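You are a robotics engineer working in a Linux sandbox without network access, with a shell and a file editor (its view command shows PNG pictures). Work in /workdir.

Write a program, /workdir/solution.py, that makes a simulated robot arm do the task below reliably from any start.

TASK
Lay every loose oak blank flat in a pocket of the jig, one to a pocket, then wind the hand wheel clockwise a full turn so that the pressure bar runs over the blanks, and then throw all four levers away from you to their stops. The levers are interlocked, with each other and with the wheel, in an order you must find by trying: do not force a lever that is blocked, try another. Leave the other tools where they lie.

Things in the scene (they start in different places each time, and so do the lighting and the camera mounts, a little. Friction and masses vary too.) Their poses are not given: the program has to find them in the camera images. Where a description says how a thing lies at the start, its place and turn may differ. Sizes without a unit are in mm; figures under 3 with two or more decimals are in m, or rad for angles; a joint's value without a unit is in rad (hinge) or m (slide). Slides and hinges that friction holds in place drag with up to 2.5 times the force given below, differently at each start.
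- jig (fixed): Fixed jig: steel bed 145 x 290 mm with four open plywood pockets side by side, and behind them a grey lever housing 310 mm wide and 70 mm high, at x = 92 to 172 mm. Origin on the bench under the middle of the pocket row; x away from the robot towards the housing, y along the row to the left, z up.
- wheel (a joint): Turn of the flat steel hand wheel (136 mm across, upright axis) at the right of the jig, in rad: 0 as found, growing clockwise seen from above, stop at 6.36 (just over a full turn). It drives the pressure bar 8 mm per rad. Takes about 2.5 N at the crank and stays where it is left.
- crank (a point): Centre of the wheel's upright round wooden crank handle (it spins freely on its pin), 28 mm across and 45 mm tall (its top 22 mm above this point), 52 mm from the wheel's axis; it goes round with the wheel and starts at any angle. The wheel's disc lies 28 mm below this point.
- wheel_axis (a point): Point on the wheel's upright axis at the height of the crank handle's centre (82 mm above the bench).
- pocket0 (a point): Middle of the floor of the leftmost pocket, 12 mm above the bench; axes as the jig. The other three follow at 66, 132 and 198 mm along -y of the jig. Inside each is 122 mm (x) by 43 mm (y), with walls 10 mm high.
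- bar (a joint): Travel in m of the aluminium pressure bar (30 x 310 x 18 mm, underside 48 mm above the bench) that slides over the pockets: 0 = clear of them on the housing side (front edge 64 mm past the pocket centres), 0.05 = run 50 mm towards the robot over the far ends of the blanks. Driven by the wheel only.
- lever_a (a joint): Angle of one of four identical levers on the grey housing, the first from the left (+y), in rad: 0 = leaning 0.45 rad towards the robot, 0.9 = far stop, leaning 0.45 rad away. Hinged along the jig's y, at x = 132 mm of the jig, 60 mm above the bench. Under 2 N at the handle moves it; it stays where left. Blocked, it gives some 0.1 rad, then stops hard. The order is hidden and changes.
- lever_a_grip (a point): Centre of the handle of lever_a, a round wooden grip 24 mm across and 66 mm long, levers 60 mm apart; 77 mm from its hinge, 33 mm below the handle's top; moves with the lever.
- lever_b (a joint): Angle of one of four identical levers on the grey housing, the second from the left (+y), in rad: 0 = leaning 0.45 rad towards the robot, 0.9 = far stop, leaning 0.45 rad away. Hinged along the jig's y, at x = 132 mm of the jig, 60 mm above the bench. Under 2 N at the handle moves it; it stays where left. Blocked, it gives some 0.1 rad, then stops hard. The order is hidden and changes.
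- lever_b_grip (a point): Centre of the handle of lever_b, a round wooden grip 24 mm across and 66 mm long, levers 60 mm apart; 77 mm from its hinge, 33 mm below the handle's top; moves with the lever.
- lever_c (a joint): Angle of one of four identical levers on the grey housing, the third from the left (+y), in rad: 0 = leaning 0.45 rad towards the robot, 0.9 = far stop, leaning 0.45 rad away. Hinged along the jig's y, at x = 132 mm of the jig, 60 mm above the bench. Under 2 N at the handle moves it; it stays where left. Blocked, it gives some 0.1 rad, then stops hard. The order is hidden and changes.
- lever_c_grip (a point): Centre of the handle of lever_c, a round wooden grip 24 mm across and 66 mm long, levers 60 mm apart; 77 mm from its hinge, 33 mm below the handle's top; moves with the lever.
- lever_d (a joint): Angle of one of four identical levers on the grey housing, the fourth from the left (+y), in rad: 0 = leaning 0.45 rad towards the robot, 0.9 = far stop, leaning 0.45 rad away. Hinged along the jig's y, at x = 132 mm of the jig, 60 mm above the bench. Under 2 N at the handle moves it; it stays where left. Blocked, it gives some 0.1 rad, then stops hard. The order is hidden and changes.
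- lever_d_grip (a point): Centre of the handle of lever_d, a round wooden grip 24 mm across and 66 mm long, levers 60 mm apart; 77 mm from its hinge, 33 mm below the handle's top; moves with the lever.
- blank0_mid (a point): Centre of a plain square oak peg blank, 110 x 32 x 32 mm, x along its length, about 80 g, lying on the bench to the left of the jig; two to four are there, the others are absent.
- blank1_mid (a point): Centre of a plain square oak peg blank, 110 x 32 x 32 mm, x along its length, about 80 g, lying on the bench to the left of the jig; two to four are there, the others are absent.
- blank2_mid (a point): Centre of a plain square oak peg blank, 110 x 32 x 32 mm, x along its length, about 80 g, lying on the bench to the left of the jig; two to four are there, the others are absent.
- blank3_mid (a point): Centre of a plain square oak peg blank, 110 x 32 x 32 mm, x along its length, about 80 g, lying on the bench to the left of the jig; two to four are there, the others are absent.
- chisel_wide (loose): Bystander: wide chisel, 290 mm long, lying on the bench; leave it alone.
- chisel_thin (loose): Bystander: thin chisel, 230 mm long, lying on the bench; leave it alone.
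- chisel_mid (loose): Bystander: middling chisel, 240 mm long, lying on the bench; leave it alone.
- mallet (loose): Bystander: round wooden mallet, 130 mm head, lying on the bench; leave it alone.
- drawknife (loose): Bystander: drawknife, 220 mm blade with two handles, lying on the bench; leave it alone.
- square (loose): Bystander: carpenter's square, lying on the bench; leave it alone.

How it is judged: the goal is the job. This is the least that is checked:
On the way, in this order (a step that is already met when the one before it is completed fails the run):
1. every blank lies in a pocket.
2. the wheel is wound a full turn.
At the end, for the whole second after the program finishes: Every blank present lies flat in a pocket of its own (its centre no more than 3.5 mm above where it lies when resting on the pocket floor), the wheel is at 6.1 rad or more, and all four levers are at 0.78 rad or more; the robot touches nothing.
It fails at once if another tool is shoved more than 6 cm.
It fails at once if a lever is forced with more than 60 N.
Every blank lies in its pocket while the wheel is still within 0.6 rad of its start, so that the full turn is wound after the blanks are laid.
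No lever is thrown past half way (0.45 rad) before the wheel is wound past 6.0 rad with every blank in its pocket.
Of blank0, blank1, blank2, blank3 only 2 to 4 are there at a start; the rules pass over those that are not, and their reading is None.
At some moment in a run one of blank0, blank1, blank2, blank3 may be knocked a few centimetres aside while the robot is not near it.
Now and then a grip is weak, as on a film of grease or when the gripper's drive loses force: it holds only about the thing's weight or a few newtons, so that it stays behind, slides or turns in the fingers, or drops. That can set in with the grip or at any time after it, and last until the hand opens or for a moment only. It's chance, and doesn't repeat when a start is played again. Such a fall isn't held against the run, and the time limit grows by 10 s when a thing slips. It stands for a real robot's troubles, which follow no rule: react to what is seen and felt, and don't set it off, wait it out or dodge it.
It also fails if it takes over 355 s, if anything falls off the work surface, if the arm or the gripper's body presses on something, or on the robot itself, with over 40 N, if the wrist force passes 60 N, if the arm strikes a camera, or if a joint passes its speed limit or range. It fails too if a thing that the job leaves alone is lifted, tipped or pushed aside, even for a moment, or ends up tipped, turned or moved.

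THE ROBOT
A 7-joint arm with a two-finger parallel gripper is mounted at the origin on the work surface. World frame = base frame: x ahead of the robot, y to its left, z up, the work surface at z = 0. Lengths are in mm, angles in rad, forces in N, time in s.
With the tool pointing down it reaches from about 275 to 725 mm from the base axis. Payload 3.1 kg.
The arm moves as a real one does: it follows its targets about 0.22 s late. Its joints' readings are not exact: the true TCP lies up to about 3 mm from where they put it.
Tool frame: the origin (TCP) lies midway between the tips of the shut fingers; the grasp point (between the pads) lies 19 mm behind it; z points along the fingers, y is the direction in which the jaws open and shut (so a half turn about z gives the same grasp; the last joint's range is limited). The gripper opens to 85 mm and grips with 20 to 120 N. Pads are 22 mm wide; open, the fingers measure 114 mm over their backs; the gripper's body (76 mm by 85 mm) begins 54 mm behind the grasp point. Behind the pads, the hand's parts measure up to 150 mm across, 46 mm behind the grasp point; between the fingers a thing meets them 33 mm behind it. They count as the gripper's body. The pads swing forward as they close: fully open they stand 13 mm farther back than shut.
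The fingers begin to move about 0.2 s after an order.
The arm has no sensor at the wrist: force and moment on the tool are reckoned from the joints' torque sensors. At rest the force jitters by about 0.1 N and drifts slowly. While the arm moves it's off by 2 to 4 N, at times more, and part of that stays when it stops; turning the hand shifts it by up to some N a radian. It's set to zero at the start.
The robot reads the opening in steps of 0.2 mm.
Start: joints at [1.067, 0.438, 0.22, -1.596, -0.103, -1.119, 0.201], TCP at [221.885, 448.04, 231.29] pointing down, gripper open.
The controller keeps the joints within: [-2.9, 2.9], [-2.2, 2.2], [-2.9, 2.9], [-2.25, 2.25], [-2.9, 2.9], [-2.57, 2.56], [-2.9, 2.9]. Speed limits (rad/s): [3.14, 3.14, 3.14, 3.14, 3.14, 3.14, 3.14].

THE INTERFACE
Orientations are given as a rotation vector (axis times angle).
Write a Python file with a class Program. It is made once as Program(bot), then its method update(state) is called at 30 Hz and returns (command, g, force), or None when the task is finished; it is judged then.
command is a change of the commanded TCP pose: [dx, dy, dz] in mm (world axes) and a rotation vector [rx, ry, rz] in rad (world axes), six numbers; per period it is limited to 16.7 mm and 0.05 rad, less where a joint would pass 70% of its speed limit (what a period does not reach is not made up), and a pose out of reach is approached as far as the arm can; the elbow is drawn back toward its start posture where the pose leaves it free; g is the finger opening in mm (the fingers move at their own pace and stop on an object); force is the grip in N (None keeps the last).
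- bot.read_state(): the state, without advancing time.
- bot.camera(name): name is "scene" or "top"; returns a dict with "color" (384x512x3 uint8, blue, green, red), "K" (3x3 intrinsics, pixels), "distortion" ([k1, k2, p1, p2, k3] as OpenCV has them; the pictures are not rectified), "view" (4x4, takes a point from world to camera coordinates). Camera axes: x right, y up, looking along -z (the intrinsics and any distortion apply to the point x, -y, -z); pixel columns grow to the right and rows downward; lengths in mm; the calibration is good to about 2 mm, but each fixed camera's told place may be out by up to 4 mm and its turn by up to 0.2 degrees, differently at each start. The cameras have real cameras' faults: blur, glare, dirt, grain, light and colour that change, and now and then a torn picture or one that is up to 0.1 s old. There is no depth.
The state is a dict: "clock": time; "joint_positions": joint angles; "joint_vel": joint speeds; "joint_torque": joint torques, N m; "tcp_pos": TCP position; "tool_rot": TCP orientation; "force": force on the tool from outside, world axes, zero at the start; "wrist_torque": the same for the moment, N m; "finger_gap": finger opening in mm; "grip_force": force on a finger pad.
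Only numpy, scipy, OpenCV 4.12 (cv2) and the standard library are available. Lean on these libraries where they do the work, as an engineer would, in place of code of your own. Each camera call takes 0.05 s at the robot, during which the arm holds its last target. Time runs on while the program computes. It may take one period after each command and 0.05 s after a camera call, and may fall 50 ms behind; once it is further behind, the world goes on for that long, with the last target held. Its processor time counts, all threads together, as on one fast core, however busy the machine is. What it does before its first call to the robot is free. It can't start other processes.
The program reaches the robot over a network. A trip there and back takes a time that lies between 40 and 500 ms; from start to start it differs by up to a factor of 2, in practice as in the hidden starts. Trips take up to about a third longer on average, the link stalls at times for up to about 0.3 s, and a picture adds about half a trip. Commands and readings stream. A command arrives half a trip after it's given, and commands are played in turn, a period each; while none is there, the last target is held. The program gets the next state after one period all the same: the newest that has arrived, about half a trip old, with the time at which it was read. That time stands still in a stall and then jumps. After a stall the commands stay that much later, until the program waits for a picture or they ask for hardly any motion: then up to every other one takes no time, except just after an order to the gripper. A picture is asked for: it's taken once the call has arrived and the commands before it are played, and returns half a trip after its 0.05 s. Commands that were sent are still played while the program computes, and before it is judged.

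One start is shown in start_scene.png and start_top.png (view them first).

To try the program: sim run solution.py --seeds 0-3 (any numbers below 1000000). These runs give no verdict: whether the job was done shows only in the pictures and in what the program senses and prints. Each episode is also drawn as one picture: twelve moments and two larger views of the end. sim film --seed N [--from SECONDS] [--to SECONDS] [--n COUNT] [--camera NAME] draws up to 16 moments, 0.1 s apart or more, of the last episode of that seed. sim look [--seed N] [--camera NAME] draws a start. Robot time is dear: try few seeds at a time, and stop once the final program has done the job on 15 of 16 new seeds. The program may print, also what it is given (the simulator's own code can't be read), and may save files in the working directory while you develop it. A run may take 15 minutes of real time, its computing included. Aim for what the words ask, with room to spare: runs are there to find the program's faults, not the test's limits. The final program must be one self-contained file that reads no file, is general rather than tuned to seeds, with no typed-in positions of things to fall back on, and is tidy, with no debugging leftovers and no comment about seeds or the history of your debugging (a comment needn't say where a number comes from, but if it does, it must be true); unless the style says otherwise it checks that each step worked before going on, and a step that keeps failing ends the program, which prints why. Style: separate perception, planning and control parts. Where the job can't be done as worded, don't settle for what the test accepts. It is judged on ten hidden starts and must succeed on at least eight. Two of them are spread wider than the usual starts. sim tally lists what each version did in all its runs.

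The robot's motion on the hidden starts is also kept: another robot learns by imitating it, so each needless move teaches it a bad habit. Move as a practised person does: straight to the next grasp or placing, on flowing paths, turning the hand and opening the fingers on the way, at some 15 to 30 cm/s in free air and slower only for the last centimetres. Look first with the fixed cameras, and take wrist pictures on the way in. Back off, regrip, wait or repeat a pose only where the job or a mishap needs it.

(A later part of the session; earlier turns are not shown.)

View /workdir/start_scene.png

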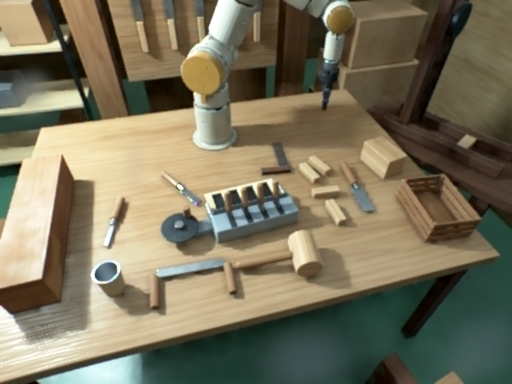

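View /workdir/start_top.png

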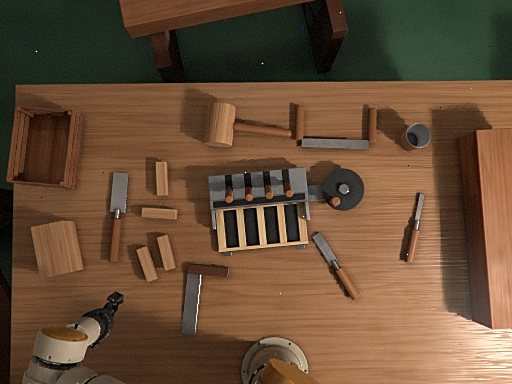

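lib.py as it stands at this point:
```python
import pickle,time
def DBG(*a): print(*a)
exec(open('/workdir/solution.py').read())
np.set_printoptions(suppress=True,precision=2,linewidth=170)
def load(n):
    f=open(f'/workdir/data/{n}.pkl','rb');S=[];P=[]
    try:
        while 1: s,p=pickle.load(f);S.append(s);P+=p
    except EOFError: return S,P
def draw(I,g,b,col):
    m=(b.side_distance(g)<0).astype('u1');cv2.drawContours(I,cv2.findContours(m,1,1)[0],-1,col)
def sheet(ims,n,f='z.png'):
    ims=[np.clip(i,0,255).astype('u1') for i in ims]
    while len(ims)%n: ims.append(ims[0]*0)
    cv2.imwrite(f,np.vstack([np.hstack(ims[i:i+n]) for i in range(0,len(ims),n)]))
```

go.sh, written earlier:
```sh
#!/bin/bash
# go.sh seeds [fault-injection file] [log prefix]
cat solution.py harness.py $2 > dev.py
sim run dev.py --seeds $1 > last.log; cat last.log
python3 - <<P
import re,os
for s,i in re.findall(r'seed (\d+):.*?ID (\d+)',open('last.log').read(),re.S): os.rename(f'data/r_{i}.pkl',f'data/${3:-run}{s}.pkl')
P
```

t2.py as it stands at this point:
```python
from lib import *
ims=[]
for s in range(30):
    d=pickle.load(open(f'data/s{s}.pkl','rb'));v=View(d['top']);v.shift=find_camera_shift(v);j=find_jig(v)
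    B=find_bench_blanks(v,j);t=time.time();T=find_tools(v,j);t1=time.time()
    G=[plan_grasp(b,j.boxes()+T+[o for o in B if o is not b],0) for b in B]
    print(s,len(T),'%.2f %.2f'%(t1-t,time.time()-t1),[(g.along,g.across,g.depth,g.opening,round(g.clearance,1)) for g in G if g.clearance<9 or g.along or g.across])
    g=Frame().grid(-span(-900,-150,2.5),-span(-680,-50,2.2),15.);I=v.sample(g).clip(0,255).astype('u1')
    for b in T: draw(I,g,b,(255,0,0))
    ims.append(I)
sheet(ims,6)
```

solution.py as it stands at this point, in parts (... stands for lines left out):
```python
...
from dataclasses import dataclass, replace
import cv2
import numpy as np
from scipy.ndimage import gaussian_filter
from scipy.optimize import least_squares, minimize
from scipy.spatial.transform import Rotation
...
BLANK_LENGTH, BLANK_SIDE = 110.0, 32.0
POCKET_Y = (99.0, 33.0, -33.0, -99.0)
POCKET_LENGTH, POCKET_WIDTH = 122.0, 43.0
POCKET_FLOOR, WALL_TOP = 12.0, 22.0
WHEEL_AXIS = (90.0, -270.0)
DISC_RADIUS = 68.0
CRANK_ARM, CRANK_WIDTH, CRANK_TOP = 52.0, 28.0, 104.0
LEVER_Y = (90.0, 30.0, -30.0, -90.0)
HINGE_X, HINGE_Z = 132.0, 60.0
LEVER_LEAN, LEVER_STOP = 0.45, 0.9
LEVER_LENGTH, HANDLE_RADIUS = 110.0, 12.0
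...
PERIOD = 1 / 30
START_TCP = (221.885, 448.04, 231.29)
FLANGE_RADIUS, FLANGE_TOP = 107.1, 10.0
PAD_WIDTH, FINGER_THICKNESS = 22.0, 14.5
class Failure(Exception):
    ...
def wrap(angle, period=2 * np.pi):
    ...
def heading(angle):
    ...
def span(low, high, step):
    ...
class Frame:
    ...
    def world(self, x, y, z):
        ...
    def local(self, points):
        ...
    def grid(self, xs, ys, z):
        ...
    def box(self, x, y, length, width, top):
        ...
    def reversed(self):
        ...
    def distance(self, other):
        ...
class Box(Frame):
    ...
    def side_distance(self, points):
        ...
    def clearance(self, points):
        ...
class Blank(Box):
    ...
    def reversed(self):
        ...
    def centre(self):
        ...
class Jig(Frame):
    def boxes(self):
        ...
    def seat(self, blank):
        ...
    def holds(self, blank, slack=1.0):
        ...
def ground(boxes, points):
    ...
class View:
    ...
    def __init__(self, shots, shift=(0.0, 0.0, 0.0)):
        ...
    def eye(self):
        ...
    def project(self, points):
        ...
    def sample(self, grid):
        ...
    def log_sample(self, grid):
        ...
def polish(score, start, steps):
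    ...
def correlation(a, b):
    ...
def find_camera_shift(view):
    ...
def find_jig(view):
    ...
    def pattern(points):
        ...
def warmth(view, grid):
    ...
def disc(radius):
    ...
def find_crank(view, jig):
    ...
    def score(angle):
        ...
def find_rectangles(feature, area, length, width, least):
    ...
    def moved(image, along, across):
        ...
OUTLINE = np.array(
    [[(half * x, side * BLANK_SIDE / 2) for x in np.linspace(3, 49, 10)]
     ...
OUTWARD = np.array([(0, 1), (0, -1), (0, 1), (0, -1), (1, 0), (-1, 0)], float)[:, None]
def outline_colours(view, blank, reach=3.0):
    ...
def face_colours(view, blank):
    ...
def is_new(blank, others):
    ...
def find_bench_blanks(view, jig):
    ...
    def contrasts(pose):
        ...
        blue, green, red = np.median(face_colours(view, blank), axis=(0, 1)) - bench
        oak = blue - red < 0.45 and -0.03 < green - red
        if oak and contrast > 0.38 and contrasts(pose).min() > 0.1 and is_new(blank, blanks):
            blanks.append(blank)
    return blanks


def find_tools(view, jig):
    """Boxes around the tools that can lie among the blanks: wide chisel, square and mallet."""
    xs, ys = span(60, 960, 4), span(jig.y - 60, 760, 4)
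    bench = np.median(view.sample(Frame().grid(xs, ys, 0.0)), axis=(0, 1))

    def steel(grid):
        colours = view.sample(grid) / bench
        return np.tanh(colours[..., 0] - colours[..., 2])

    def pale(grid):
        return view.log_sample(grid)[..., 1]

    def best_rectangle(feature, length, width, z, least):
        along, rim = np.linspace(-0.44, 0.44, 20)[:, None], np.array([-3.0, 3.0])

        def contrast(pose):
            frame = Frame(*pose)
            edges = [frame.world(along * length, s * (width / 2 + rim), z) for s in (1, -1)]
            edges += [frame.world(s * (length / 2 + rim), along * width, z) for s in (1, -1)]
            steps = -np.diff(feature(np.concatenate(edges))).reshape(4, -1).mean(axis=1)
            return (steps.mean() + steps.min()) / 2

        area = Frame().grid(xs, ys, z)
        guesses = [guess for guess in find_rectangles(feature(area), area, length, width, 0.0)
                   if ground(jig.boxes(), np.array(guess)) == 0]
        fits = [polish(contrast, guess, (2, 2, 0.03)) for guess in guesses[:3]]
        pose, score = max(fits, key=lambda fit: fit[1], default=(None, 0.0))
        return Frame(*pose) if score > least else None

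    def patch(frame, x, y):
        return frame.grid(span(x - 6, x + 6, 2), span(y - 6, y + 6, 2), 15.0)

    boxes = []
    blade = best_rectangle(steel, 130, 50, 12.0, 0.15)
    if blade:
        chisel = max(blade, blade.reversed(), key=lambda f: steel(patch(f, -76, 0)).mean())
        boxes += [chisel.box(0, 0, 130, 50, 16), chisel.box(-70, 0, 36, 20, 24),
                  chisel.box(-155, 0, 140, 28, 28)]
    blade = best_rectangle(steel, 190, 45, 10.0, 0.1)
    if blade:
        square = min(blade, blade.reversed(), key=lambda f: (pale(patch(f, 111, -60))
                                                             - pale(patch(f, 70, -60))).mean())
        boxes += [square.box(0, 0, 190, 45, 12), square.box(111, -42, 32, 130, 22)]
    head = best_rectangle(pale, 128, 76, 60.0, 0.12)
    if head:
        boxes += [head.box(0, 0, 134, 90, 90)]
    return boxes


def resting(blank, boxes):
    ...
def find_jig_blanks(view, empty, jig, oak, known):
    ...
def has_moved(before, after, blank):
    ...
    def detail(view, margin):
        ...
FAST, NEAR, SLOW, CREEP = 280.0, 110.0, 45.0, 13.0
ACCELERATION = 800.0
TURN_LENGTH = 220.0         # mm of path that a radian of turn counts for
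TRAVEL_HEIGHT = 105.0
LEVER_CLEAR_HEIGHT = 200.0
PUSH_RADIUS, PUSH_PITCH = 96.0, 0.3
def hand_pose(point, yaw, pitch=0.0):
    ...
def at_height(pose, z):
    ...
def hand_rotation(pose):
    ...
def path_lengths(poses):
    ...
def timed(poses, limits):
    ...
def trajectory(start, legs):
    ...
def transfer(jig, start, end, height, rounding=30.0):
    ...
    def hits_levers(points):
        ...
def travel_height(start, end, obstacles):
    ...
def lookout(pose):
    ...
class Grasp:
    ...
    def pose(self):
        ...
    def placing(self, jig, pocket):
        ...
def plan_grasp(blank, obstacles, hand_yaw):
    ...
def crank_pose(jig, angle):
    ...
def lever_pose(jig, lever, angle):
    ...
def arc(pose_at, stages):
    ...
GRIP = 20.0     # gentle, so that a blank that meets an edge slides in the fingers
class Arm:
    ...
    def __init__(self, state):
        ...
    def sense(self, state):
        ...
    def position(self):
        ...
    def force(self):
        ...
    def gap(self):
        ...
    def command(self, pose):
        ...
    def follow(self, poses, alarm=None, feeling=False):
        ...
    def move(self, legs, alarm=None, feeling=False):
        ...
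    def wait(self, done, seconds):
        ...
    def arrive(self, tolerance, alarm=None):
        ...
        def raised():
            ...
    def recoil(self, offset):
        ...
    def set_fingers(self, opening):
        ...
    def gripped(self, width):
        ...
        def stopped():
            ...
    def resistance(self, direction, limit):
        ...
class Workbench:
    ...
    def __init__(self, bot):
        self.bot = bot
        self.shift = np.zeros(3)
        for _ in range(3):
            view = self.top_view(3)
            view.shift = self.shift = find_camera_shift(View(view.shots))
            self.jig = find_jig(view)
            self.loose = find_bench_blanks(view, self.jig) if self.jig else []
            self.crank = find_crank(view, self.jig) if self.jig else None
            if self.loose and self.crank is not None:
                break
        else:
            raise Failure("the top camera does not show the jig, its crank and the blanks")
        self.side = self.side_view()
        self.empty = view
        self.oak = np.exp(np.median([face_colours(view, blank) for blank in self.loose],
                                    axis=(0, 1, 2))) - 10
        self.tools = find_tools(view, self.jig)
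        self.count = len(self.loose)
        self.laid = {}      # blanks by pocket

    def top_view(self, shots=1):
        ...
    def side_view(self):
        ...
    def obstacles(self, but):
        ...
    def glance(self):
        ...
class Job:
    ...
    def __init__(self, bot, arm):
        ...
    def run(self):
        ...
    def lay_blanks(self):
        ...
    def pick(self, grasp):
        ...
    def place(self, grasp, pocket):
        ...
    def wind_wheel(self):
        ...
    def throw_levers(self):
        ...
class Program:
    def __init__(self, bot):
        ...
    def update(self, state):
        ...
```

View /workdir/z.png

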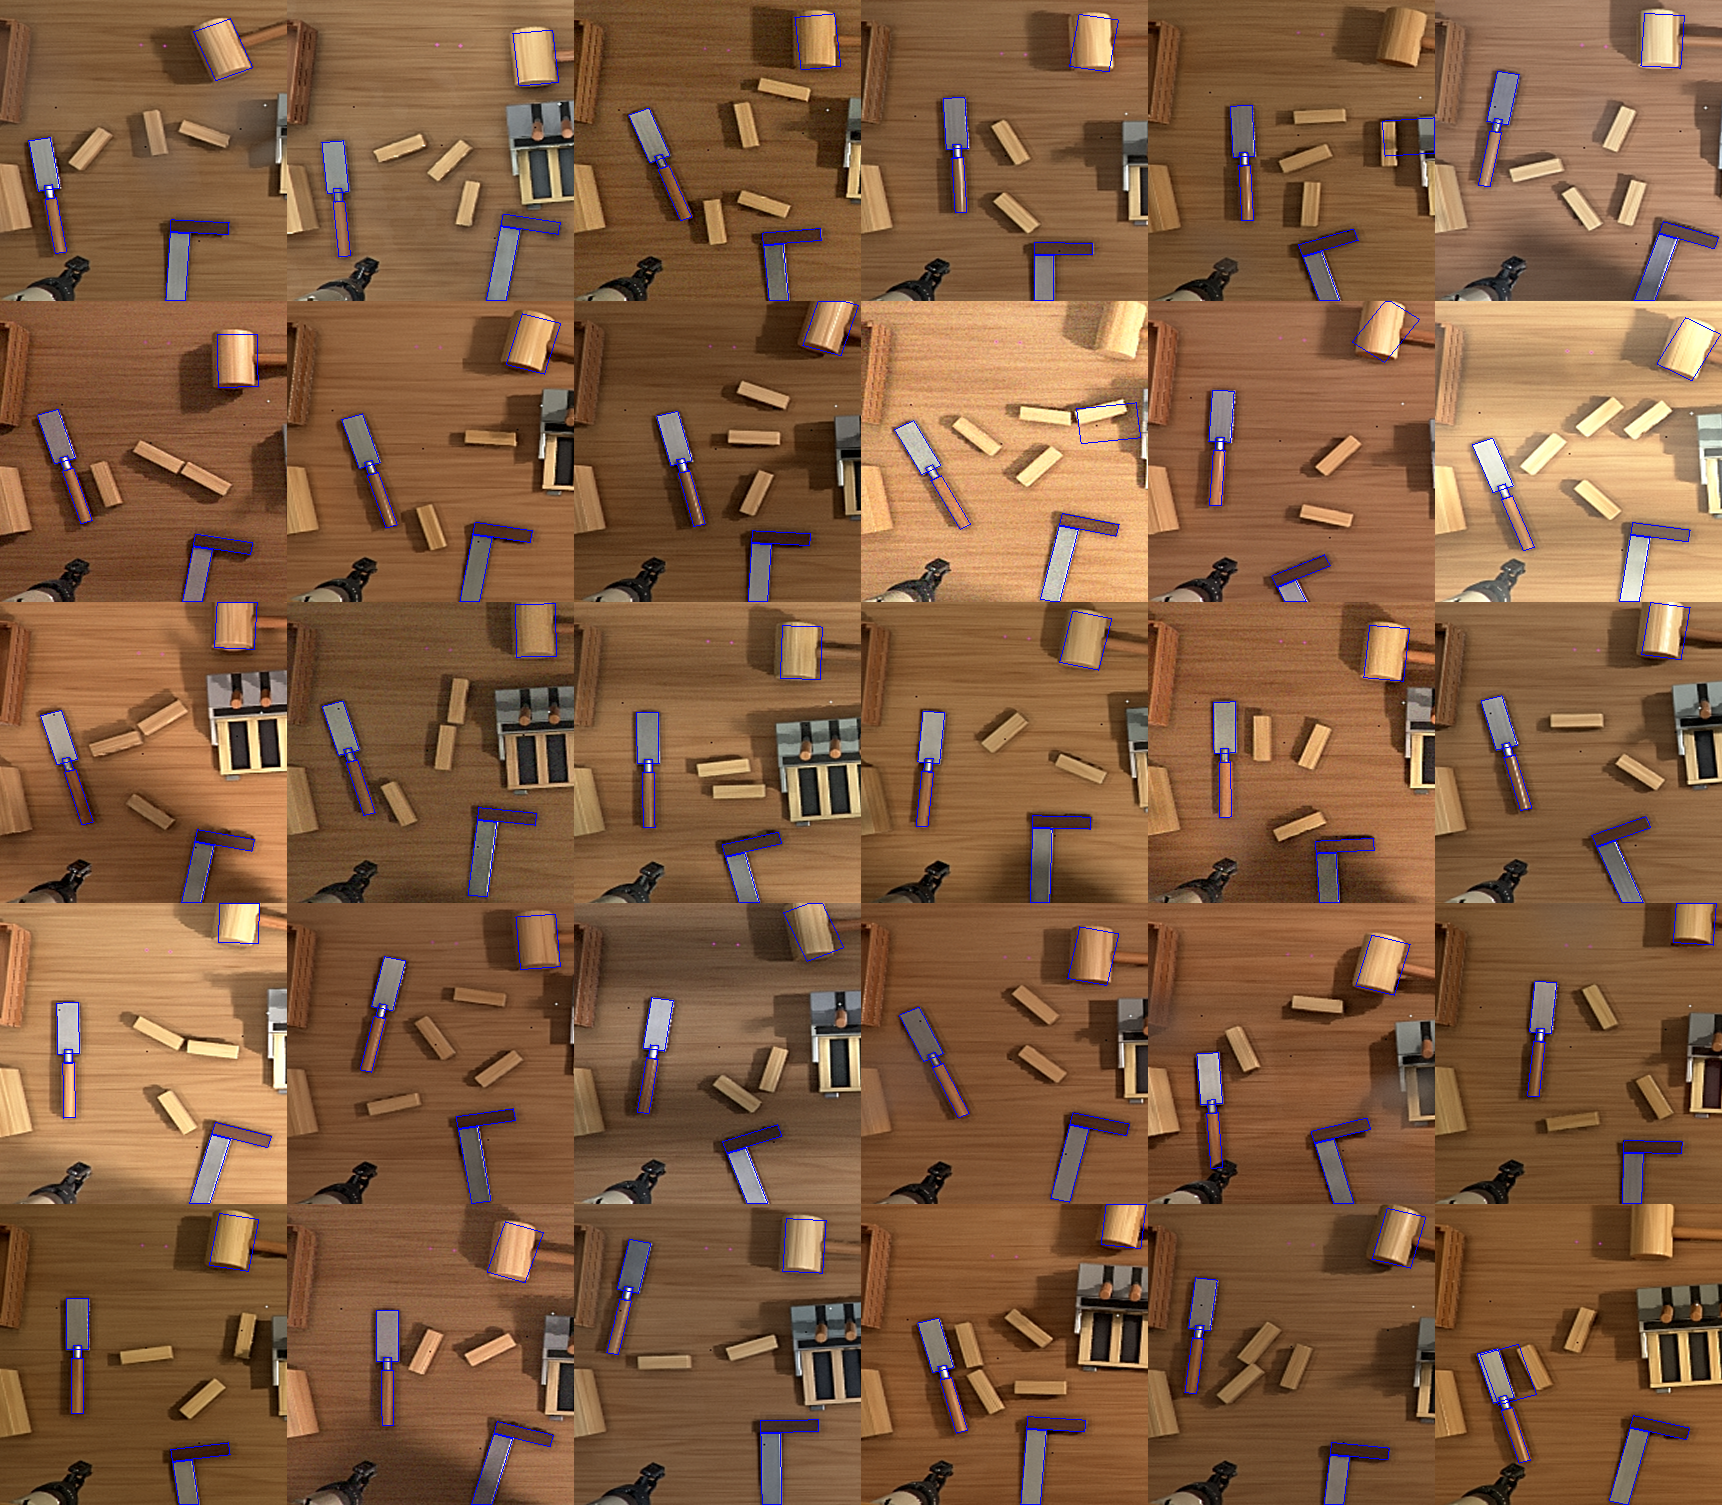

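```bash
cd /workdir; cat > ed.py <<'E'
def sub(*pairs):
    s=open('/workdir/solution.py').read()
    for a,b in zip(pairs[::2],pairs[1::2]):
        assert s.count(a)==1,(s.count(a),a)
        s=s.replace(a,b)
    open('/workdir/solution.py','w').write(s)
def block(a,b,new):
    s=open('/workdir/solution.py').read();i=s.index(a);j=s.index(b,i+1)
    open('/workdir/solution.py','w').write(s[:i]+new+s[j:])
E
python3 - <<'E'
from ed import *
sub('def find_tools(view, jig):','def find_tools(view, jig, blanks):','find_tools(view, self.jig)','find_tools(view, self.jig, self.loose)',
'''        guesses = [guess for''','''        core = np.linspace(-0.35, 0.35, 6)
        taken = jig.boxes() + blanks + boxes
        guesses = [guess for''','if ground(jig.boxes(), np.array(guess)) == 0]','if not ground(taken, Frame(*guess).grid(core * length, core * width, z)).any()]','128, 76, 60.0','128, 72, 65.0')
E
sed -i 's/find_tools(v,j)/find_tools(v,j,B)/; s/print(s,len(T),/print(s,len(T),round(T[-1].x),/' t2.py; python3 t2.py | cut -c1-9 | tr '\n' ';'; time ./go.sh 0
cat > tr.py <<'E'
from lib import *
import sys
S,P=load(sys.argv[1]);a,b,k=map(float,sys.argv[2:5])
for i,(s,t,g,n) in enumerate(S):
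    if a<=s['clock']<=b and i%k==0: print('%.2f'%s['clock'],t[:3].round(1),(s['tcp_pos']-t[:3]).round(1),s['force'].round(1),round(s['finger_gap'],1),round(s['grip_force']),n[-22:])
E
```

```text
0 6 777 0;1 6 755 0;2 6 796 0;3 6 791 0;4 6 799 0;5 6 799 0;6 6 752 0;7 6 792 0;8 6 840 0;9 6 824 0;10 6 823 ;11 6 776 ;12 6 850 ;13 6 830 ;14 6 774 ;15 6 803 ;16 6 772 ;17 6 827 ;18 6 863 ;19 6 804 ;20 6 830 ;21 6 765 ;22 6 745 ;23 6 864 ;24 6 805 ;25 6 778 ;26 6 795 ;27 6 857 ;28 6 815 ;29 6 830 ;seed 0: ran (72.71 s, 0.4 s of it while the program computed)
  peaks (forces smoothed over 0.04 s; joint_speed as a share of its limit): {'wrist_N': 24.97, 'joint_speed': 0.36}
  printed:
    0.0 Grasp(blank=Blank(x=(565.56), y=(230.34), yaw=(1.19), length=110.0, width=32.0, top=32.0, slope=0.0), along=0.0, across=0.0, depth=18.0, opening=56.0, clearance=12.0, cost=1.93) 2
    ID 589704
    3.2 moved? 0.94 0.94
    8.0 glance 2 0
    8.5 Grasp(blank=Blank(x=(569.13), y=(338.25), yaw=(0.17), length=110.0, width=32.0, top=32.0, slope=0.0), along=0.0, across=0.0, depth=18.0, opening=56.0, clearance=12.0, cost=0.56) 1
    11.2 moved? 0.76 0.76
    16.2 glance 1 0
    16.7 Grasp(blank=Blank(x=(528.40), y=(481.97), yaw=(-0.63), length=110.0, width=32.0, top=32.0, slope=-0.0), along=0.0, across=0.0, depth=18.0, opening=56.0, clearance=12.0, cost=1.88) 0
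    19.6 moved? 0.98 0.98
    24.8 glance 0 0
    29.9 crank True
    37.4 crank after 1.73 1.73
    37.8 lever 3
    39.8 blocked
    41.0 lever 2
    43.1 blocked
    44.6 lever 1
    46.5 blocked
    47.9 lever 0
    52.2 thrown False
    54.0 lever 1
    58.4 thrown False
    60.2 lever 2
    64.5 thrown False
    66.3 lever 3
    71.2 thrown False
seed 0 drawn, picture: /workdir/pics/film_37_0.png
1 run

real	1m20.643s
user	0m0.042s
sys	0m0.021s
```

View /workdir/pics/film_37_0.png

```bash
cd /workdir; python3 tr.py run0 3 9 4; python3 tr.py run0 28.5 40.5 5; python3 tr.py run0 47.8 53 4
```

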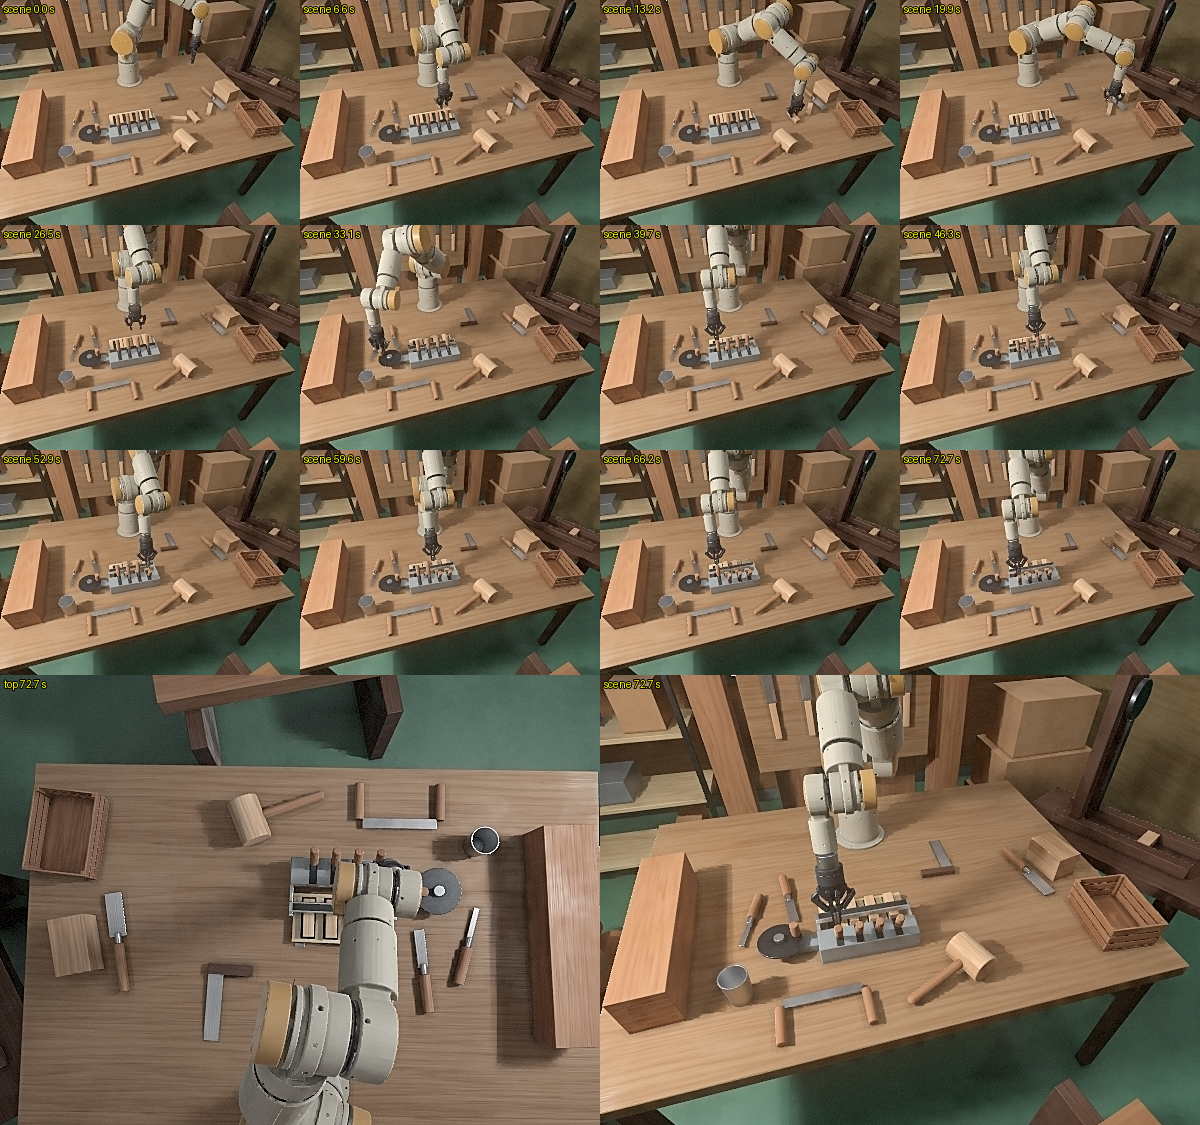

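```text
3.08 [565.6 230.3  61.8] [-14.    7.5  44.5] [ 0.9  1.1 -0.4] 55.9 0 lay_blanks/pick/follow
3.42 [565.6 230.3  59.4] [-1.8  1.3  6.2] [-2.2 -0.1  0.1] 55.9 0 lanks/pick/move/follow
3.56 [565.6 230.3  49.6] [-0.1  1.4 12.8] [-3.4  0.9  1. ] 55.9 0 lanks/pick/move/follow
3.69 [565.6 230.3  35.2] [ 1.   1.2 26.3] [-3.5  0.9  0.6] 55.9 0 lanks/pick/move/follow
3.82 [565.6 230.3  20.8] [ 2.1  1.7 36.2] [-1.7  0.   1.6] 55.9 0 lanks/pick/move/follow
3.96 [565.6 230.3  14. ] [ 0.3  1.8 29.2] [-2.4  0.8  1.4] 55.9 0 lanks/pick/move/follow
4.09 [565.6 230.3  14. ] [ 0.3 -0.4 15.2] [-1.8  2.2  0.7] 55.9 0 lanks/pick/arrive/wait
4.22 [565.6 230.3  14. ] [-0.1 -1.7  4.3] [-0.5  1.5  0.3] 55.9 0 lanks/pick/set_fingers
4.58 [565.6 230.3  14. ] [ 0.7 -0.7  0.7] [-1.1  0.5 -0.5] 51.4 0 anks/pick/gripped/wait
4.71 [565.6 230.3  14. ] [ 0.3 -0.3  0.3] [-2.1  1.8 17.9] 31.6 12 anks/pick/gripped/wait
4.83 [565.6 230.3  15.8] [ 0.5 -0.1 -1.3] [-1.5  0.7  1.5] 31.6 21 anks/place/move/follow
4.97 [565.6 230.3  30. ] [  0.5  -0.3 -15.5] [-1.1  1.   1.8] 31.6 21 anks/place/move/follow
5.11 [565.6 230.3  58.4] [  0.5  -0.3 -43.9] [-1.   1.2  3. ] 31.6 22 anks/place/move/follow
5.24 [564.8 229.1  86.6] [ -1.9  -0.5 -69.3] [-1.5  0.  -5. ] 31.6 21 anks/place/move/follow
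5.38 [559.  220.1 101. ] [  2.2  10.8 -62.1] [-2.   1.6 -3.5] 31.6 21 anks/place/move/follow
5.51 [546.4 200.7 105. ] [ 16.2  30.2 -37.7] [-0.6  0.3 -3.4] 31.6 21 anks/place/move/follow
5.64 [527.  170.6 105. ] [ 35.5  58.2 -15.3] [-0.6  1.8 -2.8] 31.6 21 anks/place/move/follow
5.78 [508.5 138.3 105. ] [43.8 75.4 -4.3] [-0.7  2.1 -1.5] 31.6 21 anks/place/move/follow
5.91 [495.8 103.3 105. ] [41.4 86.1 -1.2] [ 1.3  1.6 -1.2] 31.6 21 anks/place/move/follow
6.03 [489.5  66.6 105. ] [30.8 95.2 -0. ] [ 1.4  2.7 -2. ] 31.6 21 anks/place/move/follow
6.17 [488.3  29.3 105. ] [15.8 97.7  0.7] [ 2.4  1.7 -1.2] 31.6 21 anks/place/move/follow
6.31 [487.6  -7.9 105. ] [ 6.8 99.8  1. ] [ 2.   1.8 -1.4] 31.6 21 anks/place/move/follow
6.43 [486.8 -45.2 105. ] [  3.5 102.5   0.9] [ 3.1 -0.1 -1.1] 31.6 21 anks/place/move/follow
6.58 [486.  -80.9 105. ] [ 2.6 99.   1.4] [ 3.8  0.2 -1.6] 31.6 21 anks/place/move/follow
6.71 [ 485.5 -103.8  100.6] [ 0.5 84.6  7.1] [ 4.3 -0.1 -2.1] 31.6 21 anks/place/move/follow
6.84 [ 485.3 -113.7   86.2] [ 2.2 58.  22. ] [ 4.5 -2.2 -3. ] 31.6 21 anks/place/move/follow
6.97 [ 485.3 -114.6   62.2] [ 1.4 28.7 44. ] [ 4.6 -3.3 -0.1] 31.6 21 anks/place/move/follow
7.11 [ 485.3 -114.6   49.2] [-0.4 10.7 47.8] [ 4.1 -3.5  0.5] 31.6 21 anks/place/move/follow
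7.24 [ 485.3 -114.6   43.2] [ 2.2  1.7 35.1] [ 7.2 -4.6 -1. ] 31.6 21 anks/place/move/follow
7.38 [ 485.3 -114.6   37.2] [ 0.8  1.4 22.4] [ 5.9 -5.6 -0.9] 31.6 21 anks/place/move/follow
7.51 [ 485.3 -114.6   31.2] [ 0.4  0.8 18. ] [ 6.5 -5.  -0.7] 31.6 21 anks/place/move/follow
7.64 [ 485.3 -114.6   28. ] [ 0.8  0.3 14.3] [ 7.1 -4.4 -0.6] 31.6 21 anks/place/arrive/wait
7.78 [ 485.3 -114.6   28. ] [0.5 0.1 7.6] [ 7.2 -3.7 -0.9] 31.6 21 anks/place/arrive/wait
7.91 [ 485.3 -114.6   28. ] [-0.1  0.1  2.4] [ 7.3 -4.4 -0.7] 31.6 21 anks/place/arrive/wait
8.52 [ 485.3 -114.6   29.7] [-0.6  0.1 -2.7] [ 6.7 -4.7  0.8] 46.0 0 lay_blanks/pick/follow
8.64 [ 485.3 -114.6   43.7] [ -0.6   0.1 -16.7] [ 6.6 -4.6  1. ] 46.0 0 lay_blanks/pick/follow
8.78 [ 485.3 -114.6   71.2] [ -0.7   0.2 -44. ] [ 6.6 -4.6 -0. ] 46.0 0 lay_blanks/pick/follow
8.92 [ 485.4 -110.2   93.5] [ -0.3  -4.1 -58.2] [ 6.  -4.9 -2.4] 46.0 0 lay_blanks/pick/follow
28.73 [ 562.  -302.1   77. ] [-0.4  0.5 19.7] [ 6.5 -7.5  0.8] 46.0 0 wind_wheel/arrive/wait
28.90 [ 562.  -302.1   77. ] [ 1.5 -0.5 17.4] [ 5.5 -8.   2.9] 46.0 0 wind_wheel/arrive/wait
29.07 [ 562.  -302.1   77. ] [0.1 0.7 5.1] [ 5.9 -9.   1.3] 46.0 0 wind_wheel/arrive/wait
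29.23 [ 562.  -302.1   77. ] [-0.3  0.1  0.9] [ 5.2 -9.4  1.3] 46.0 0 ind_wheel/gripped/wait
29.40 [ 562.  -302.1   77. ] [-0.3 -0.6  0.3] [ 5.6 -9.3  0.8] 46.0 0 ind_wheel/gripped/wait
29.57 [ 562.  -302.1   77. ] [-0.3 -0.1 -0.4] [ 5.2 -9.6  1. ] 46.0 0 ind_wheel/gripped/wait
29.73 [ 562.  -302.1   77. ] [-0.4  0.1 -1. ] [ 5.7 -9.5  0.8] 37.6 0 ind_wheel/gripped/wait
29.90 [ 562.5 -302.    77. ] [ 0.6  1.1 -0.8] [ 6.3 -0.3 11.6] 27.3 25 wind_wheel/follow
30.06 [ 573.9 -301.5   77. ] [-10.7   0.7  -0.9] [ 4.7 -2.6 16. ] 27.3 25 wind_wheel/follow
30.15 [ 586.8 -304.1   77. ] [-23.6   3.2  -0.9] [ 3.9 -1.8 19.4] 27.3 26 wind_wheel/follow
30.40 [ 598.7 -309.9   77. ] [-35.5   8.9  -1. ] [ 1.6 -0.4 23.7] 27.3 26 wind_wheel/follow
30.56 [ 608.8 -318.4   77. ] [-42.2  17.9  -0.7] [ 0.1 -5.3  1.5] 27.3 24 wind_wheel/follow
30.73 [ 616.4 -329.3   77. ] [-37.4  27.9  -0.7] [ 1.2 -5.1  2.4] 27.3 24 wind_wheel/follow
30.90 [ 621.  -341.6   77. ] [-28.2  35.7  -0.8] [ 1.8 -5.4  3. ] 27.3 24 wind_wheel/follow
31.07 [ 622.3 -354.8   77. ] [-18.6  41.5  -0.8] [ 2.2 -6.   2.4] 27.3 24 wind_wheel/follow
31.23 [ 620.3 -367.8   77. ] [-7.9 44.7 -0.8] [ 3.6 -5.3  2.4] 27.3 24 wind_wheel/follow
31.40 [ 615. -380.   77.] [ 3.4 45.2 -0.8] [ 4.3 -4.5  1.7] 27.3 24 wind_wheel/follow
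31.57 [ 606.9 -390.4   77. ] [14.5 42.4 -0.8] [ 4.  -4.2  0.4] 27.3 24 wind_wheel/follow
31.73 [ 596.4 -398.4   77. ] [24.4 37.2 -0.8] [ 5.8 -4.4 -1.2] 27.3 24 wind_wheel/follow
31.90 [ 584.2 -403.5   77. ] [32.8 29.8 -0.8] [ 7.2 -4.8 -3.6] 27.3 24 wind_wheel/follow
32.07 [ 571.2 -405.4   77. ] [38.9 20.2 -0.8] [ 4.  -0.9 -0.6] 27.3 24 wind_wheel/follow
32.23 [ 558.  -403.9   77. ] [42.2  9.4 -1.1] [ 0.4  4.7 19. ] 27.3 26 wind_wheel/follow
32.40 [ 545.7 -399.2   77. ] [46.2 -0.2 -1. ] [ 5.3  4.3 15.2] 27.3 26 wind_wheel/follow
32.57 [ 534.9 -391.5   77. ] [ 45.  -11.8  -1. ] [ 8.2  0.2 11.2] 27.3 25 wind_wheel/follow
32.73 [ 526.5 -381.4   77. ] [ 40.9 -22.8  -0.9] [10.3 -3.   8.4] 27.3 25 wind_wheel/follow
32.90 [ 520.8 -369.4   77. ] [ 33.8 -32.6  -0.8] [ 8.9 -6.8  5.2] 27.3 24 wind_wheel/follow
33.07 [ 518.4 -356.4   77. ] [ 24.4 -40.5  -0.8] [11.5 -5.6  4.3] 27.3 24 wind_wheel/follow
33.23 [ 519.3 -343.3   77. ] [ 13.7 -46.3  -0.7] [14.7 -6.2  1.2] 27.3 24 wind_wheel/follow
33.40 [ 523.5 -330.7   77. ] [  1.6 -49.   -0.7] [13.8 -9.  -1.4] 27.3 24 wind_wheel/follow
33.57 [ 530.8 -319.7   77. ] [-10.9 -48.8  -0.7] [  9.4 -12.1  -3.4] 27.3 24 wind_wheel/follow
33.73 [ 540.5 -310.8   77. ] [-23.3 -43.1  -0.7] [  4.2 -13.3  -2.4] 27.3 24 wind_wheel/follow
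33.89 [ 549.1 -306.    77. ] [-30.  -32.7  -0.7] [ -1.9 -13.3   0.7] 27.3 24 wind_wheel/follow
34.07 [ 552.9 -304.4   77. ] [-28.  -20.7  -0.7] [ -3.6 -10.    1.3] 27.3 24 wind_wheel/follow
34.23 [ 556.9 -303.2   77. ] [-22.8 -10.5  -0.4] [  4.4 -15.6 -20. ] 27.3 22 wind_wheel/follow
34.40 [ 560.9 -302.3   77. ] [-17.9  -5.2  -0.4] [  1.6  -9.7 -21.5] 27.3 22 wind_wheel/follow
34.57 [ 562.9 -302.    77. ] [-13.4  -2.4  -0.4] [  0.4  -7.3 -17.2] 27.3 22 wind_wheel/arrive/wait
34.73 [ 562.9 -302.    77. ] [-9.  -0.8 -0.4] [  0.3  -5.7 -16.9] 27.3 22 wind_wheel/arrive/wait
34.90 [ 562.9 -302.    77. ] [-4.9  0.3 -0.5] [  0.5  -6.2 -17.5] 27.3 22 wind_wheel/arrive/wait
35.07 [ 562.9 -302.    77. ] [-1.4  0.9 -0.4] [  1.5  -4.9 -18.7] 27.3 22 wind_wheel/arrive/wait
35.23 [ 562.9 -302.    77. ] [-0.6  1.  -0.4] [  1.7  -4.8 -19.1] 27.3 22 wind_wheel/arrive/wait
35.40 [ 562.9 -302.    77. ] [-0.4  1.1 -0.5] [  1.5  -5.4 -20.5] 27.3 22 wind_wheel/arrive/wait
35.57 [ 562.9 -302.    77. ] [-0.1  1.1 -0.4] [  1.3  -5.4 -21.4] 27.3 22 wind_wheel/wait
35.73 [ 562.9 -302.    77. ] [ 0.   1.1 -0.4] [  1.5  -5.6 -21.4] 27.3 22 wind_wheel/wait
35.89 [ 562.9 -302.    78.8] [ 3.9 -2.4  1.1] [ 4.3 -9.4  0.8] 47.3 0 throw_levers/follow
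36.07 [ 562.9 -302.    98.7] [  3.9  -2.2 -18.9] [ 5.2 -9.4  1.5] 47.9 0 throw_levers/follow
36.23 [ 560.5 -299.7  127.8] [  3.4  -2.1 -48.8] [ 7.1 -9.5  0.4] 47.9 0 throw_levers/follow
36.40 [ 551.2 -290.5  134.7] [  8.7  -8.8 -39.7] [ 4.5 -8.9 -2.4] 47.9 0 throw_levers/follow
36.57 [ 533.8 -273.3  134.7] [ 29.9 -27.7  -9. ] [ 7.3 -9.4  1.7] 47.9 0 throw_levers/follow
36.73 [ 519.8 -251.2  134.7] [ 33.6 -40.1   0.2] [ 6.  -9.1 -0.4] 40.8 0 throw_levers/follow
36.90 [ 516.6 -210.   134.7] [ 20.7 -65.1   2.1] [ 7.9 -7.3  1.4] 15.9 0 throw_levers/follow
37.07 [ 520.6 -180.1  134.7] [  2.3 -73.4   3. ] [ 5.8 -8.2  0.4] 0.0 0 throw_levers/follow
37.23 [ 534.6 -172.6  134.7] [-16.3 -47.1   3.4] [ 5.2 -8.   2.2] 0.0 0 throw_levers/follow
37.40 [ 545.3 -172.9  134.7] [-22.8 -16.6   3.7] [ 5.1 -6.2  2.1] 0.0 0 throw_levers/follow
37.78 [ 545.5 -172.9  134.8] [-1.5 -1.2  0.8] [ 3.9 -7.2  3.1] 0.0 0 throw_levers/follow
37.95 [ 546.7 -172.9  135.5] [-1.9 -0.6 -0.5] [ 3.9 -6.3  3.2] 0.0 0 throw_levers/follow
38.12 [ 548.6 -172.9  136.6] [-3.  -1.1 -1.3] [ 3.6 -6.6  2.2] 0.0 0 throw_levers/follow
38.28 [ 550.4 -173.   137.7] [-3.7 -0.3 -2. ] [ 4.7 -6.9  1.8] 0.0 0 throw_levers/follow
38.45 [ 552.3 -173.   138.7] [-3.9 -0.1 -2.1] [ 4.6 -6.7  1.6] 0.0 0 throw_levers/follow
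38.62 [ 554.2 -173.   139.7] [-4.6  0.  -2.5] [ 2.7 -6.7  1. ] 0.0 1 throw_levers/follow
38.78 [ 556.2 -173.1  140.7] [-4.3 -0.  -2.2] [ 3.  -6.5  0.9] 0.0 1 throw_levers/follow
38.94 [ 558.1 -173.1  141.6] [-4.3  0.  -2.1] [ 3.3 -5.5  0.9] -0.0 1 throw_levers/follow
39.12 [ 560.1 -173.2  142.5] [-4.8 -0.  -2.2] [ 0.4 -4.8  1.6] -0.0 2 throw_levers/follow
39.28 [ 562.  -173.2  143.4] [-5.4 -0.  -2.5] [-2.4 -5.   2.1] -0.0 3 throw_levers/follow
39.44 [ 564.  -173.2  144.2] [-6.5  0.  -2.8] [-4.2 -4.6  2.8] -0.0 4 throw_levers/follow
39.61 [ 566.  -173.3  145. ] [-7.4  0.  -3.1] [-7.  -3.4  4.1] -0.0 5 throw_levers/follow
39.78 [ 549.2 -173.1  141.5] [10.5 -0.2  0.9] [-10.2  -3.1   5.8] -0.0 6 row_levers/move/follow
39.95 [ 532.9 -171.3  136.7] [26.3 -2.   5.4] [-4.3 -3.   7.5] -0.0 4 row_levers/move/follow
40.12 [ 526.5 -155.4  134.7] [ 24.9 -16.9   4.4] [ 6.8 -4.8  1.2] 0.0 0 row_levers/move/follow
40.28 [ 527.2 -124.6  134.7] [  8.  -46.    1.6] [ 5.9 -6.2  2.3] 0.0 0 row_levers/move/follow
40.45 [ 535.6 -112.7  134.7] [ -7.  -42.5   0.5] [ 4.4 -6.1  2.5] 0.0 0 row_levers/move/follow
47.92 [549.5   7.1 134.9] [-1.5  0.3  0. ] [ 4.5 -5.9  1.8] 0.0 0 throw_levers/follow
48.04 [550.5   7.1 135.5] [-1.9  1.2 -0.7] [ 4.9 -6.1  1.9] 0.0 0 throw_levers/follow
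48.18 [552.    7.  136.4] [-3.   0.5 -1.5] [ 4.4 -6.   1.7] 0.0 0 throw_levers/follow
48.32 [553.5   7.  137.3] [-3.7  0.2 -2.1] [ 3.8 -6.1  1.4] 0.0 0 throw_levers/follow
48.45 [555.    7.  138.1] [-3.9  0.1 -2.2] [ 4.5 -5.6  1.4] 0.0 0 throw_levers/follow
48.58 [556.5   6.9 138.9] [-4.1  0.  -2.2] [ 4.4 -5.5  1.4] 0.0 0 throw_levers/follow
48.72 [558.    6.9 139.7] [-4.9  0.1 -2.7] [ 2.3 -5.1  0.4] 0.0 1 throw_levers/follow
48.85 [559.6   6.9 140.5] [-4.7  0.  -2.4] [ 2.1 -4.5  1.1] 0.0 1 throw_levers/follow
48.98 [561.1   6.9 141.3] [-5.1  0.  -2.6] [ 0.5 -3.9  0.8] 0.0 2 throw_levers/follow
49.11 [562.7   6.8 142. ] [-4.8  0.  -2.3] [-0.1 -4.7  2.3] 0.0 2 throw_levers/follow
49.25 [564.2   6.8 142.7] [-4.5  0.  -2. ] [-0.9 -4.   3.1] 0.0 2 throw_levers/follow
49.38 [565.8   6.8 143.4] [-4.3  0.  -1.9] [-0.7 -3.8  3.7] 0.0 2 throw_levers/follow
49.52 [567.4   6.7 144.1] [-4.3  0.  -1.8] [-1.5 -4.   4.2] 0.0 2 throw_levers/follow
49.65 [569.    6.7 144.7] [-4.2  0.  -1.7] [-0.1 -4.4  2.3] 0.0 2 throw_levers/follow
49.78 [570.6   6.7 145.4] [-4.2  0.1 -1.7] [-0.8 -4.3  4.3] 0.0 2 throw_levers/follow
49.92 [572.2   6.6 146.1] [-4.3  0.1 -1.8] [-0.6 -5.3  3.9] 0.0 2 throw_levers/follow
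50.05 [573.8   6.6 146.7] [-4.4  0.  -1.8] [-0.1 -4.6  3.8] 0.0 2 throw_levers/follow
50.18 [575.2   6.6 147.3] [-4.1 -0.  -1.7] [ 0.1 -5.3  3.1] 0.0 2 throw_levers/follow
50.31 [576.4   6.5 147.7] [-3.9  0.  -1.6] [ 0.4 -5.4  2.6] 0.0 2 throw_levers/follow
50.45 [586.1   6.3 150.6] [-11.9   0.2  -3.9] [ 1.  -5.2  1.9] 0.0 2 throw_levers/follow
50.58 [600.5   6.  153.1] [-25.2   0.5  -5.9] [ 0.7 -4.9  1.2] 0.0 2 throw_levers/follow
50.72 [615.1   5.7 153.3] [-35.3   0.7  -4.6] [ 0.  -6.   0.7] 0.0 2 throw_levers/follow
50.73 [622.4   5.6 152.6] [-41.4   0.9  -3.5] [-0.2 -5.9  0.8] 0.0 2 throw_levers/follow
50.98 [631.6   5.4 150.9] [-26.4   0.6   2.1] [ 0.8 -6.   2.9] 0.0 2 throw_levers/follow
51.12 [633.4   5.3 150.5] [-20.8   0.4   2.4] [-1.2 -5.8  3.3] 0.0 2 throw_levers/follow
51.25 [635.    5.3 150. ] [-14.2   0.3   2.3] [-0.1 -4.9  1.8] 0.0 2 throw_levers/follow
51.38 [636.7   5.3 149.6] [-8.3  0.2  1.6] [ 1.2 -4.9  1.2] 0.0 1 throw_levers/follow
51.51 [638.4   5.2 149. ] [-6.7  0.2  1.4] [ 1.5 -3.9  1.5] 0.0 1 throw_levers/follow
51.65 [640.    5.2 148.5] [-6.2  0.2  1.5] [ 1.9 -4.4  0.9] 0.0 1 throw_levers/follow
51.77 [641.5   5.2 148. ] [-5.7  0.2  1.8] [ 2.6 -5.3  0.4] 0.0 1 throw_levers/follow
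51.92 [642.1   5.2 147.8] [-4.5  0.2  1.5] [ 2.  -5.3  0.5] 0.0 1 row_levers/arrive/wait
52.05 [642.1   5.2 147.8] [-2.8  0.1  0.9] [ 1.7 -5.5 -0. ] 0.0 1 row_levers/arrive/wait
52.17 [642.1   5.2 147.8] [-1.3  0.1  0.4] [ 1.7 -5.5 -0.1] 0.0 1 row_levers/arrive/wait
52.32 [631.5   5.5 147.9] [10.  -0.3  0. ] [-0.9 -5.1  2.1] 0.0 3 row_levers/move/follow
52.45 [617.6   5.7 146.1] [24.  -0.6  1.7] [-2.5 -4.8  4.1] 0.0 4 row_levers/move/follow
52.58 [589.8   6.3 142.5] [51.7 -1.2  5.2] [ 0.3 -4.8  6.8] 0.0 3 row_levers/move/follow
52.72 [556.8   7.  138.2] [78.  -2.9  6.6] [ 7.  -4.9 -1. ] 0.0 0 row_levers/move/follow
52.85 [537.1   6.  135.6] [85.3 -3.5  9.4] [ 8.5 -5.6  1. ] 0.0 0 row_levers/move/follow
52.98 [529.8  -4.6 134.7] [70.5  8.5  8.1] [ 8.1 -5.1  2.4] 0.0 0 row_levers/move/follow
```

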